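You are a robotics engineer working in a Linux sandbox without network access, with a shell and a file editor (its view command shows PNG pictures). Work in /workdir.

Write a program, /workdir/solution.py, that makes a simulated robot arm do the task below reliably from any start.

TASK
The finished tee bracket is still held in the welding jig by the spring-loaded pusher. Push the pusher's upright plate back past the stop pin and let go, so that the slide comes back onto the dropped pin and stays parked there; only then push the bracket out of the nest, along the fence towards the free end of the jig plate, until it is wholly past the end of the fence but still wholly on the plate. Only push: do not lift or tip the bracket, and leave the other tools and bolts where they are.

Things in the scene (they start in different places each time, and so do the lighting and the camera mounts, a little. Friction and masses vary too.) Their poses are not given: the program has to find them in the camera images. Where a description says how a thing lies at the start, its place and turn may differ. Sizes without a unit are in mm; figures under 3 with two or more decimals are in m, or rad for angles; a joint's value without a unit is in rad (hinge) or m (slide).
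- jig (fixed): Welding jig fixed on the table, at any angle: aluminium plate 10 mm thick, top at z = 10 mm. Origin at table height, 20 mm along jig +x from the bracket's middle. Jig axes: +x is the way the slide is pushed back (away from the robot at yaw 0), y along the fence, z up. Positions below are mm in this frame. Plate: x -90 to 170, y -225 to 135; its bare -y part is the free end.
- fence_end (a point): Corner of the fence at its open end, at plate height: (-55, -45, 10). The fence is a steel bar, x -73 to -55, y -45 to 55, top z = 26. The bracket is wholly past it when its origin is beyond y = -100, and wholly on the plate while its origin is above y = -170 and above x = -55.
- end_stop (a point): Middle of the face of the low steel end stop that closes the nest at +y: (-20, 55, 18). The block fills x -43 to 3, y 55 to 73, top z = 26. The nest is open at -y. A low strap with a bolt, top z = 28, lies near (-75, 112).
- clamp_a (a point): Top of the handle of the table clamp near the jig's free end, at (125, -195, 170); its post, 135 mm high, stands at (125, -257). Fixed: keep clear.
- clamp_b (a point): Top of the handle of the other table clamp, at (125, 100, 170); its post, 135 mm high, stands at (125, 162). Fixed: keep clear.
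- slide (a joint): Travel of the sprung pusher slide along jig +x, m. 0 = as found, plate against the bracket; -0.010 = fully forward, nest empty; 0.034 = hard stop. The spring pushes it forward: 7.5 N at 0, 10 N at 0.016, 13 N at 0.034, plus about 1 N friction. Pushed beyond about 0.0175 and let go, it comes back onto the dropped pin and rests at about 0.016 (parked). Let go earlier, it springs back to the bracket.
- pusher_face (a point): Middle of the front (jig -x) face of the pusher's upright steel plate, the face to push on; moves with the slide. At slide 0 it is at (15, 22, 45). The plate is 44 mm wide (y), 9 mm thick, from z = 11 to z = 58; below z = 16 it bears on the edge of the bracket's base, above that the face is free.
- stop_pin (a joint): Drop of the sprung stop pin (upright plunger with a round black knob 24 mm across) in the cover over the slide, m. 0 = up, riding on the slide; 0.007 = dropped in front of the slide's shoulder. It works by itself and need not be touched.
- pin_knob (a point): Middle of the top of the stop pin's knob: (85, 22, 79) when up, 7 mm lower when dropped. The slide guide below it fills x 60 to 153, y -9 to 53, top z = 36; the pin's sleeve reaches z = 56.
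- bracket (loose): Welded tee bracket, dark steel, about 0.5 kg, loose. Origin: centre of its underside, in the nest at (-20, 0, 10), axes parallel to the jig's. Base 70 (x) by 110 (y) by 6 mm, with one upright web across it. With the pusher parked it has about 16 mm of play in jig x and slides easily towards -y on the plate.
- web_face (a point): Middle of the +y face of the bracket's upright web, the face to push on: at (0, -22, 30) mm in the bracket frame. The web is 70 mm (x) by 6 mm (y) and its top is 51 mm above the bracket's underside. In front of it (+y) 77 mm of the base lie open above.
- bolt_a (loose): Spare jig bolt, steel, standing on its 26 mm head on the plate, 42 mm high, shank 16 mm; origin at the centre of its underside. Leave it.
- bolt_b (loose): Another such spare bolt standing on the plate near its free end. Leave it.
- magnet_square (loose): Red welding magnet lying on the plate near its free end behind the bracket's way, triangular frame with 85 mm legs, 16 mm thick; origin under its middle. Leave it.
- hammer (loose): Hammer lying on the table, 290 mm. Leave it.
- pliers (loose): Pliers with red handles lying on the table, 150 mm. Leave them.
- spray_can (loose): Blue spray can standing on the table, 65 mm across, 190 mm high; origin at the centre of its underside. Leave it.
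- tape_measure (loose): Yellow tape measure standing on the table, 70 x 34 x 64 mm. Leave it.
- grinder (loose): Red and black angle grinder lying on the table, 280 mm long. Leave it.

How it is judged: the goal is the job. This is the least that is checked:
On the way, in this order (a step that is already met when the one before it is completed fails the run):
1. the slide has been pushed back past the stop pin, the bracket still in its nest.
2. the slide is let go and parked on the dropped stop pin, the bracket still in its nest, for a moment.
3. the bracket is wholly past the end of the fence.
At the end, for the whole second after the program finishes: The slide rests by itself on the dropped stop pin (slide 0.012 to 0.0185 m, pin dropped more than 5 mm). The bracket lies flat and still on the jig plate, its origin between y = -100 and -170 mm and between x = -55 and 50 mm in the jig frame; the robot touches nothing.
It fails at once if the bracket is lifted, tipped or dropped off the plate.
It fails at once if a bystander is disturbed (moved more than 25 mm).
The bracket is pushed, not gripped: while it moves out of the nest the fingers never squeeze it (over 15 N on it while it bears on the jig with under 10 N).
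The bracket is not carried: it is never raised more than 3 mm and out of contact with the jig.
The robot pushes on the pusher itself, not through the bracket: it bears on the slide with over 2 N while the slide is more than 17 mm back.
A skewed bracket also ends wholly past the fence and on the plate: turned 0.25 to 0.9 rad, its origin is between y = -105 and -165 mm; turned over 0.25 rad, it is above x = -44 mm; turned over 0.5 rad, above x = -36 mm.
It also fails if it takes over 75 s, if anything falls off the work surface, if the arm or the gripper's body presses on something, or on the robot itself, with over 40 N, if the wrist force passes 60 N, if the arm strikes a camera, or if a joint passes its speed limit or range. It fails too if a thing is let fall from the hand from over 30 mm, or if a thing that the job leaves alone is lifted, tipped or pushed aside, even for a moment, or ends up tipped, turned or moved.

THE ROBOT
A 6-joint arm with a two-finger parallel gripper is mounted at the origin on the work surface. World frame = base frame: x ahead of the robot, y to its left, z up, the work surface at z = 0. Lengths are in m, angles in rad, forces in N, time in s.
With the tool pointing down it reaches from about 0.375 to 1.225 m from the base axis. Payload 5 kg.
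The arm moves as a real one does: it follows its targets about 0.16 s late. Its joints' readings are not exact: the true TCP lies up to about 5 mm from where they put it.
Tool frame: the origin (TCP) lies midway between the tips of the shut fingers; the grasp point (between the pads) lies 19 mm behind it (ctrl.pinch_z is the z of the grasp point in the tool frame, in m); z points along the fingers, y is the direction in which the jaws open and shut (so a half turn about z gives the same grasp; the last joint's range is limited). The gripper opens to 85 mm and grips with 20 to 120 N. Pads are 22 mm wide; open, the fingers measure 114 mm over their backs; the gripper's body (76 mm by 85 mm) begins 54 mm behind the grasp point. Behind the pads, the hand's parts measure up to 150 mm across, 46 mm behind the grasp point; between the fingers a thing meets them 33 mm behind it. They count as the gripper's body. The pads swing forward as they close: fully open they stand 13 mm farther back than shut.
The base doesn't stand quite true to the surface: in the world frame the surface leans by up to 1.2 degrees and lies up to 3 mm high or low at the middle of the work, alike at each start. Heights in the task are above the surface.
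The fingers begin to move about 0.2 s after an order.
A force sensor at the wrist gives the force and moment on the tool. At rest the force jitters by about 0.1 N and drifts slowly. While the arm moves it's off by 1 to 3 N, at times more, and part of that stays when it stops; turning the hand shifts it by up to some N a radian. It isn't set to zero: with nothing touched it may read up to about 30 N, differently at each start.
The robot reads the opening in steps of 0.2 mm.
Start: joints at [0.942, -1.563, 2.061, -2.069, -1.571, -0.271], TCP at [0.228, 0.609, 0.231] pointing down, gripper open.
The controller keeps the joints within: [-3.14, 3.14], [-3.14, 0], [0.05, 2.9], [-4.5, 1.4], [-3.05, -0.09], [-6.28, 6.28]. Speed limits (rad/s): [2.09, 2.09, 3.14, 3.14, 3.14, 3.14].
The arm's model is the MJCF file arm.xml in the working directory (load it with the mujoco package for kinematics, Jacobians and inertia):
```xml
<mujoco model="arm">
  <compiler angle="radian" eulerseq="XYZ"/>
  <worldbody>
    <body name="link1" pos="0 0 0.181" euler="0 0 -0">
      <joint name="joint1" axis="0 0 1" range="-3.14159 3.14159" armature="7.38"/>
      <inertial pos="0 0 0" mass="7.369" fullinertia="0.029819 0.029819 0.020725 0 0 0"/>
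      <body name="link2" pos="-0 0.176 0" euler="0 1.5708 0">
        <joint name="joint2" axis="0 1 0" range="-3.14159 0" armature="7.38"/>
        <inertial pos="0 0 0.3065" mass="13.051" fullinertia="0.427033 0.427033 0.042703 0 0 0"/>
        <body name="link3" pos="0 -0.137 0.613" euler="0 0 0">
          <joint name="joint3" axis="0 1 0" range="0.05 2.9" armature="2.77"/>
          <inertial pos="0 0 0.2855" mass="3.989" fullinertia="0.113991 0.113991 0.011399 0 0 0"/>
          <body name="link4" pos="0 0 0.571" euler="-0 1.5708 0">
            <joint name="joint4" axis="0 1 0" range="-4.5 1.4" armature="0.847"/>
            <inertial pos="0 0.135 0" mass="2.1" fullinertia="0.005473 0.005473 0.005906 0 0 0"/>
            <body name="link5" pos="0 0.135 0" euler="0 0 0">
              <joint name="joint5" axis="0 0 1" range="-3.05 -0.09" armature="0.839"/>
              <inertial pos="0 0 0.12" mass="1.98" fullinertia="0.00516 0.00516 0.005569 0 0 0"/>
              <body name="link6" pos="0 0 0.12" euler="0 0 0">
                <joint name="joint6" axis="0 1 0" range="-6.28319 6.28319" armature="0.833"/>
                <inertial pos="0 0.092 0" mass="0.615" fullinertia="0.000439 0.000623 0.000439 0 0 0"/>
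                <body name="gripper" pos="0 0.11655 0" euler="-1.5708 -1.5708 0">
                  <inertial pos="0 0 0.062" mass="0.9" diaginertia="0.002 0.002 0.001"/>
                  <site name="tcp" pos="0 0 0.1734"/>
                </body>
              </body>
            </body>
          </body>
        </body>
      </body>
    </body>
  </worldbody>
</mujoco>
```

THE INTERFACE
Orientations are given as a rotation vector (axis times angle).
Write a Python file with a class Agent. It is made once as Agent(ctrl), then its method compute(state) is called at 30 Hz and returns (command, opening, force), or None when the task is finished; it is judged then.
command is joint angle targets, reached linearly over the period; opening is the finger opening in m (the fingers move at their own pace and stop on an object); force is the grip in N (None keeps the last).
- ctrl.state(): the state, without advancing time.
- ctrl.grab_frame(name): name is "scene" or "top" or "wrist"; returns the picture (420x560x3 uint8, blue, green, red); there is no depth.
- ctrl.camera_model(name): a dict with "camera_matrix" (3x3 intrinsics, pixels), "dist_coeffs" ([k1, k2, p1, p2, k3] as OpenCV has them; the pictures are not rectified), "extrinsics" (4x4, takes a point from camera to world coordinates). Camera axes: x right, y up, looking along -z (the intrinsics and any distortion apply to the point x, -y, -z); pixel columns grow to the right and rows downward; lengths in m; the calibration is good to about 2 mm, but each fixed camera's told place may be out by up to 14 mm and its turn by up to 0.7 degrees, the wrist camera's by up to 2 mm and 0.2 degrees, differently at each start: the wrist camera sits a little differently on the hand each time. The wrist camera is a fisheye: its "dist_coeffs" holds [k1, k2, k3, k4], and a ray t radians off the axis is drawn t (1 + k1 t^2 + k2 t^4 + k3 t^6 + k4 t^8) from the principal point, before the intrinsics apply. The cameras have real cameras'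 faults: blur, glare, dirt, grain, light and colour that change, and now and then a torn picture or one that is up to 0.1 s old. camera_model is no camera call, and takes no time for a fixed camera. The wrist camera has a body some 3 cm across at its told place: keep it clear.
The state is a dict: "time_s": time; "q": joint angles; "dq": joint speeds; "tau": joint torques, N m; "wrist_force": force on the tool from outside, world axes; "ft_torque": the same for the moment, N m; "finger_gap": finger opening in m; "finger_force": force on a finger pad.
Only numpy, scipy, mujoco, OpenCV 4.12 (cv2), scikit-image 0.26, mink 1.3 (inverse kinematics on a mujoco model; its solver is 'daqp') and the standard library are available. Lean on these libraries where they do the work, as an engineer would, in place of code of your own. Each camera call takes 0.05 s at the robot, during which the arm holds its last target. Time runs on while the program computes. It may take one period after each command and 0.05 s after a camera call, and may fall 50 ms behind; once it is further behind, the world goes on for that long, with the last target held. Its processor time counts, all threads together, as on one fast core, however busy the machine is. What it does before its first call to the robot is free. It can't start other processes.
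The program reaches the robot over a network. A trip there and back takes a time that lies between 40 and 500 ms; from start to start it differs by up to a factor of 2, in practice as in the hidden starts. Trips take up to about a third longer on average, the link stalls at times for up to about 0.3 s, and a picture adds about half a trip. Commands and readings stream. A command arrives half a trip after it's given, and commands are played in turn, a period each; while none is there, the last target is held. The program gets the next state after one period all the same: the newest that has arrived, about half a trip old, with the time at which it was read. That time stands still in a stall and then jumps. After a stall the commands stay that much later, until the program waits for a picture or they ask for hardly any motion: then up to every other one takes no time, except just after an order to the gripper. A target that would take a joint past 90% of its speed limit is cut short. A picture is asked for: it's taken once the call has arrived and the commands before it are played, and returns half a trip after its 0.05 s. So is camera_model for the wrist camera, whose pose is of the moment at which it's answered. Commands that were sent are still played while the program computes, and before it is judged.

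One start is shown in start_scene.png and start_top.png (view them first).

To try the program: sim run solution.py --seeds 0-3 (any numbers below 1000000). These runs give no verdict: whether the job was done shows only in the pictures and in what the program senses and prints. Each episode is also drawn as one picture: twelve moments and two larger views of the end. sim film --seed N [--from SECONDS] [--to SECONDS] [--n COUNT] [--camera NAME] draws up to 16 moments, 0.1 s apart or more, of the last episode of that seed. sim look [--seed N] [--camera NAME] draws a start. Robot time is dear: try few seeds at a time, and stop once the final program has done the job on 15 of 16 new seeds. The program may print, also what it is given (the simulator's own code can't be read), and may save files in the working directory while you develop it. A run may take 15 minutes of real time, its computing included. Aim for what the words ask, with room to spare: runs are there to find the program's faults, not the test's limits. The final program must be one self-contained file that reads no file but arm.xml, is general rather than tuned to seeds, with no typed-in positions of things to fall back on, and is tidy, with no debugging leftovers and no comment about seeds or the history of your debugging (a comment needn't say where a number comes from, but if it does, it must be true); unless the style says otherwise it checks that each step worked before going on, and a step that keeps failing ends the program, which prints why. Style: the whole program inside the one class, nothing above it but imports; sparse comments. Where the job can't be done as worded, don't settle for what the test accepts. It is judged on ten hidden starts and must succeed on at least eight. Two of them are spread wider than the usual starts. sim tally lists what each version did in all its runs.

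View /workdir/start_scene.png

View /workdir/start_top.png

```bash
cd /workdir; ls -la; cat arm.xml | head -5; sim --help; sim run --help; sim look --help; sim film --help; nproc; python -V
```

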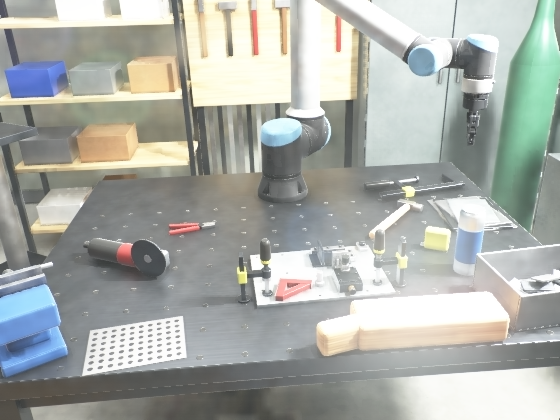

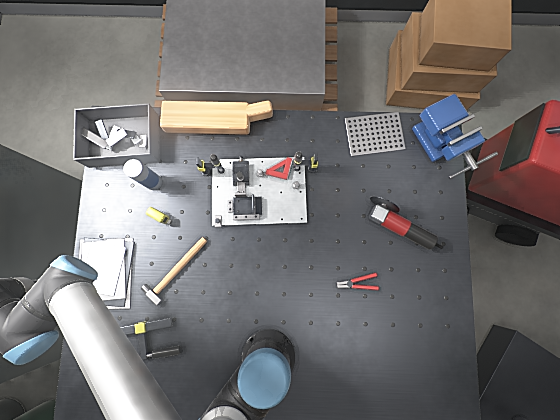

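```text
total 556
drwxr-xr-x  3 agent agent   4096 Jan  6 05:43 .
drwxr-xr-x 23 root  root    4096 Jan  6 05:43 ..
-rw-r--r--  1 agent agent   1916 Jan  1  1970 arm.xml
drwxr-xr-x  2 agent agent   4096 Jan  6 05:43 pics
-rw-r--r--  1 agent agent 265596 Jan  1  1970 start_scene.png
-rw-r--r--  1 agent agent 285370 Jan  1  1970 start_top.png
<mujoco model="arm">
  <compiler angle="radian" eulerseq="XYZ"/>
  <worldbody>
    <body name="link1" pos="0 0 0.181" euler="0 0 -0">
      <joint name="joint1" axis="0 0 1" range="-3.14159 3.14159" armature="7.38"/>
usage: sim [-h] {run,look,film,tally} ...

positional arguments:
  {run,look,film,tally}

options:
  -h, --help            show this help message and exit
usage: sim run [-h] [--seeds SEEDS] [--film] program

positional arguments:
  program

options:
  -h, --help     show this help message and exit
  --seeds SEEDS
  --film
usage: sim look [-h] [--seed SEED] [--camera CAMERA]

options:
  -h, --help       show this help message and exit
  --seed SEED
  --camera CAMERA
usage: sim film [-h] [--seed SEED] [--from START] [--to STOP] [--n N]
                [--camera CAMERA]

options:
  -h, --help       show this help message and exit
  --seed SEED
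  --from START
  --to STOP
  --n N
  --camera CAMERA
4
Python 3.13.15
```

```bash
cd /workdir; for s in 0 1 2 3 4 5 6 7; do sim look --seed $s --camera top; done; sim look --seed 0 --camera wrist; sim look --seed 0; ls -la pics; sim tally
```

```text
picture: /workdir/pics/look_1.png
picture: /workdir/pics/look_2.png
picture: /workdir/pics/look_3.png
picture: /workdir/pics/look_4.png
picture: /workdir/pics/look_5.png
picture: /workdir/pics/look_6.png
picture: /workdir/pics/look_7.png
picture: /workdir/pics/look_8.png
picture: /workdir/pics/look_9.png
picture: /workdir/pics/look_10.png
total 3728
drwxr-xr-x 2 agent agent   4096 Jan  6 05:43 .
drwxr-xr-x 3 agent agent   4096 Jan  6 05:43 ..
-rw-r--r-- 1 agent agent 278262 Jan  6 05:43 look_1.png
-rw-r--r-- 1 agent agent 506503 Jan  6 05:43 look_10.png
-rw-r--r-- 1 agent agent 323888 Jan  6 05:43 look_2.png
-rw-r--r-- 1 agent agent 562817 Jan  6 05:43 look_3.png
-rw-r--r-- 1 agent agent 427502 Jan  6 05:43 look_4.png
-rw-r--r-- 1 agent agent 310851 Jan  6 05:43 look_5.png
-rw-r--r-- 1 agent agent 290094 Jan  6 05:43 look_6.png
-rw-r--r-- 1 agent agent 584049 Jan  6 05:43 look_7.png
-rw-r--r-- 1 agent agent 289980 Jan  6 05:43 look_8.png
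-rw-r--r-- 1 agent agent 218240 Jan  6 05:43 look_9.png
no runs yet
```

```bash
cd /workdir; python -c "
import cv2,numpy as np
im=[cv2.imread(f'pics/look_{i}.png') for i in range(1,10)]
print([i.shape for i in im])
cv2.imwrite('m.png',np.vstack([np.hstack(im[i:i+3]) for i in (0,3,6)]))"
```

View /workdir/m.png

```text
[(420, 560, 3), (420, 560, 3), (420, 560, 3), (420, 560, 3), (420, 560, 3), (420, 560, 3), (420, 560, 3), (420, 560, 3), (420, 560, 3)]
```

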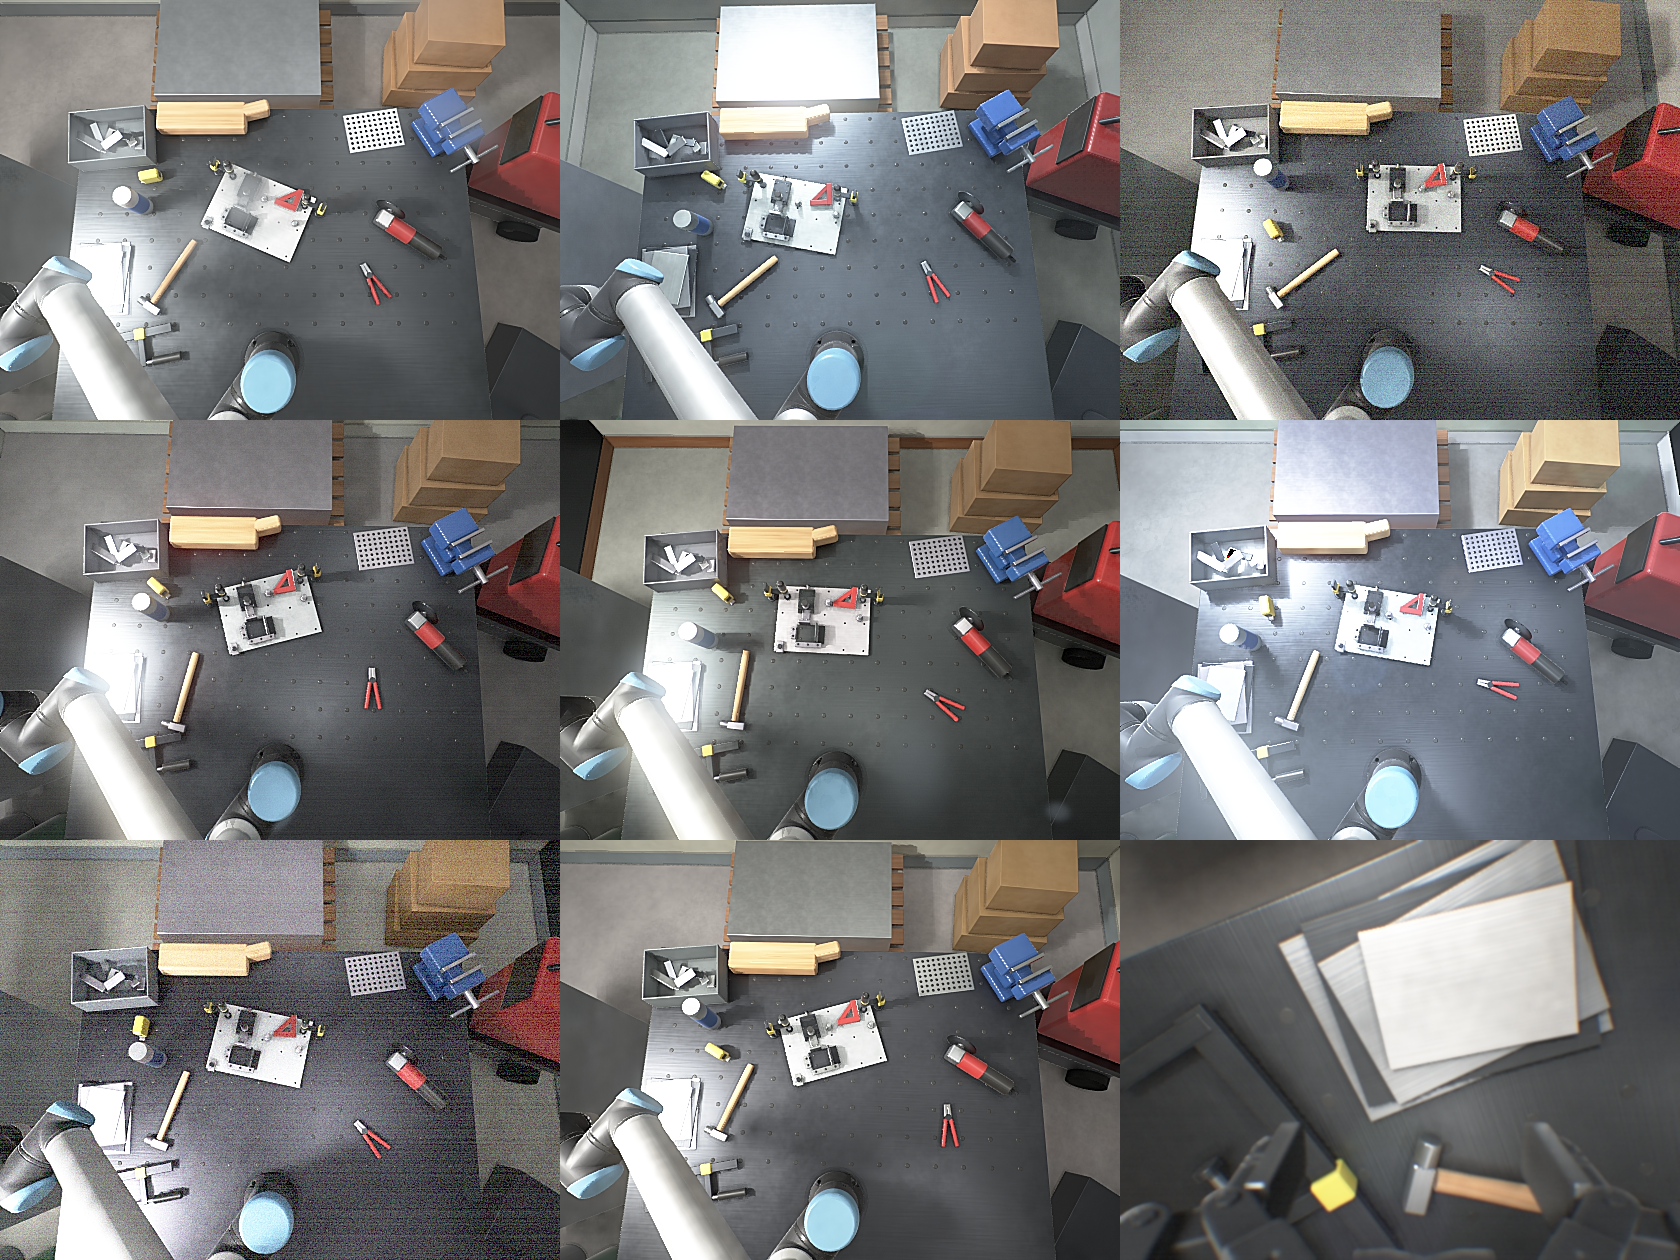

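```bash
cd /workdir; mkdir -p data; cat > probe.py <<'E'
import numpy as np, mujoco, cv2, pickle, time
from scipy.spatial.transform import Rotation as Rot
class Agent:
    def __init__(s,ctrl):
        s.c=ctrl; s.m=mujoco.MjModel.from_xml_path('arm.xml'); s.d=mujoco.MjData(s.m); s.g=s.run(); s.rec=[]
    def fk(s,q):
        s.d.qpos[:]=q; mujoco.mj_kinematics(s.m,s.d); mujoco.mj_comPos(s.m,s.d)
        return s.d.site_xpos[0].copy(), s.d.site_xmat[0].reshape(3,3).copy()
    def ik(s,p,R,q):
        q=q.copy()
        for i in range(50):
            a,B=s.fk(q); e=np.r_[p-a,Rot.from_matrix(R@B.T).as_rotvec()]
            J=np.zeros((6,6)); mujoco.mj_jacSite(s.m,s.d,J[:3],J[3:],0)
            dq=np.linalg.solve(J,e); q+=dq*min(1,.3/(abs(dq).max()+1e-9))
        return q
    def compute(s,st):
        s.st=st
        return next(s.g,None)
    def snap(s,n):
        im=s.c.grab_frame(n); cm=s.c.camera_model(n); st=s.c.state()
        s.rec.append((n,im,cm,st)); return cm
    def run(s):
        np.set_printoptions(precision=4,suppress=True)
        print(s.st, s.c.pinch_z, [a for a in dir(s.c) if a[0]!='_'])
        q=np.array(s.st['q']); p,R=s.fk(q); print(p,R)
        for n in ('top','scene','wrist'):
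            cm=s.snap(n); print(n,cm)
        T=np.eye(4);T[:3,:3]=R;T[:3,3]=p
        print(np.linalg.inv(T)@np.array(cm['extrinsics']))
        for p,yaw,Tm in (([.3,.55,.33],None,1),([.66,0.05,.3],0,2.5),([.66,0.05,.2],0,1.2),([.66,0.05,.22],1.57,1.5)):
            R2=R if yaw is None else Rot.from_euler('z',yaw-0.9).as_matrix()@R
            q2=s.ik(np.array(p),R2,q); N=int(Tm*30)
            for i in range(N+20):
                u=min(1,(i+1)/N); u=u*u*(3-2*u)
                yield q+(q2-q)*u,0.,40
            q=q2; print(s.st['time_s'],q,s.st['q']-q,s.st['wrist_force'],R2)
            s.snap('wrist'); s.snap('scene')
        pickle.dump(s.rec,open('data/probe.pk','wb'))
E
sim run probe.py --seeds 0; python -c "
import cv2,numpy as np,pickle
r=pickle.load(open('data/probe.pk','rb'))
im=[a[1] for a in r[5:]]
cv2.imwrite('m.png',np.vstack([np.hstack(im[0::2]),np.hstack(im[1::2])]))"
```

View /workdir/m.png

```text
seed 0: ran (13.91 s)
  peaks (forces smoothed over 0.04 s; joint_speed as a share of its limit): {'wrist_N': 0.88, 'joint_speed': 0.49}
  printed:
    {'time_s': 0.0, 'q': array([ 0.942 , -1.5633,  2.0612, -2.0688, -1.5708, -0.271 ]), 'dq': array([ 0.0009, -0.0005, -0.0014, -0.001 , -0.0005, -0.0001]), 'tau': array([  0.1814, -43.2335, -41.1864,  -4.1598,  -0.0263,   0.0247]), 'wrist_force': array([  4.7132,   8.9278, -14.9457]), 'ft_torque': array([ 0.2148, -0.2768, -0.0961]), 'finger_force': 0.0, 'finger_gap': 0.08532} -0.0187 ['Unreachable', 'camera_model', 'grab_frame', 'pinch_z', 'state']
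    [0.2277 0.6088 0.2313] [[ 0.3502  0.9367  0.0001]
     [ 0.9367 -0.3502  0.0001]
     [ 0.0001  0.     -1.    ]]
    top {'camera_matrix': array([[334.5125,   0.    , 281.8625],
           [  0.    , 334.5125, 215.45  ],
           [  0.    ,   0.    ,   1.    ]]), 'dist_coeffs': array([0., 0., 0., 0., 0.]), 'extrinsics': array([[-0.013 ,  0.9838, -0.1786,  0.2937],
           [-0.9998, -0.0159, -0.0148, -0.0545],
           [-0.0174,  0.1784,  0.9838,  1.2453],
           [ 0.    ,  0.    ,  0.    ,  1.    ]])}
    scene {'camera_matrix': array([[526.225 ,   0.    , 286.4125],
           [  0.    , 526.225 , 212.475 ],
           [  0.    ,   0.    ,   1.    ]]), 'dist_coeffs': array([0.0317, 0.    , 0.    , 0.    , 0.    ]), 'extrinsics': array([[ 0.0786, -0.4342,  0.8974,  1.8386],
           [ 0.9965,  0.0075, -0.0837, -0.1444],
           [ 0.0296,  0.9008,  0.4333,  0.7828],
           [ 0.    ,  0.    ,  0.    ,  1.    ]])}
    wrist {'camera_matrix': array([[370.475 ,   0.    , 279.5   ],
           [  0.    , 371.4083, 209.5   ],
           [  0.    ,   0.    ,   1.    ]]), 'dist_coeffs': array([ 0.37  ,  1.0895, -2.0858,  0.9109]), 'extrinsics': array([[ 0.9365,  0.3329,  0.11  ,  0.2522],
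           [-0.3506,  0.8899,  0.2918,  0.6858],
           [-0.0008, -0.3119,  0.9501,  0.3737],
           [ 0.    ,  0.    ,  0.    ,  1.    ]])}
    [[-0.0005  0.9501  0.3119  0.0807]
     [ 1.      0.0002  0.0009 -0.004 ]
     [ 0.0008  0.3119 -0.9501 -0.1423]
     [ 0.      0.      0.      1.    ]]
    2.5417 [ 0.79   -1.6738  1.9776 -1.8747 -1.5708 -0.423 ] [ 0.  0.  0. -0. -0.  0.] [  4.2323   9.057  -15.3929] [[ 0.3502  0.9367  0.0001]
     [ 0.9367 -0.3502  0.0001]
     [ 0.0001  0.     -1.    ]]
    6.3833 [-0.1904 -1.5949  1.96   -1.936  -1.5708 -0.5034] [ 0. -0. -0. -0.  0.  0.] [  6.3278   8.1019 -15.4129] [[ 0.9514  0.3079  0.0001]
     [ 0.3079 -0.9514 -0.    ]
     [ 0.0001  0.     -1.    ]]
    8.9583 [-0.1904 -1.5142  2.0738 -2.1304 -1.5708 -0.5034] [-0. -0. -0.  0. -0.  0.] [  6.4029   7.8425 -14.9417] [[ 0.9514  0.3079  0.0001]
     [ 0.3079 -0.9514 -0.    ]
     [ 0.0001  0.     -1.    ]]
    11.8667 [-0.1904 -1.5332  2.053  -2.0906 -1.5707 -2.0734] [-0.      0.     -0.     -0.      0.      0.0002] [  3.015    8.71   -14.9879] [[-0.3072  0.9517  0.    ]
     [ 0.9517  0.3072  0.0001]
     [ 0.0001  0.     -1.    ]]
seed 0 drawn, picture: /workdir/pics/film_1_0.png
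1 run
```

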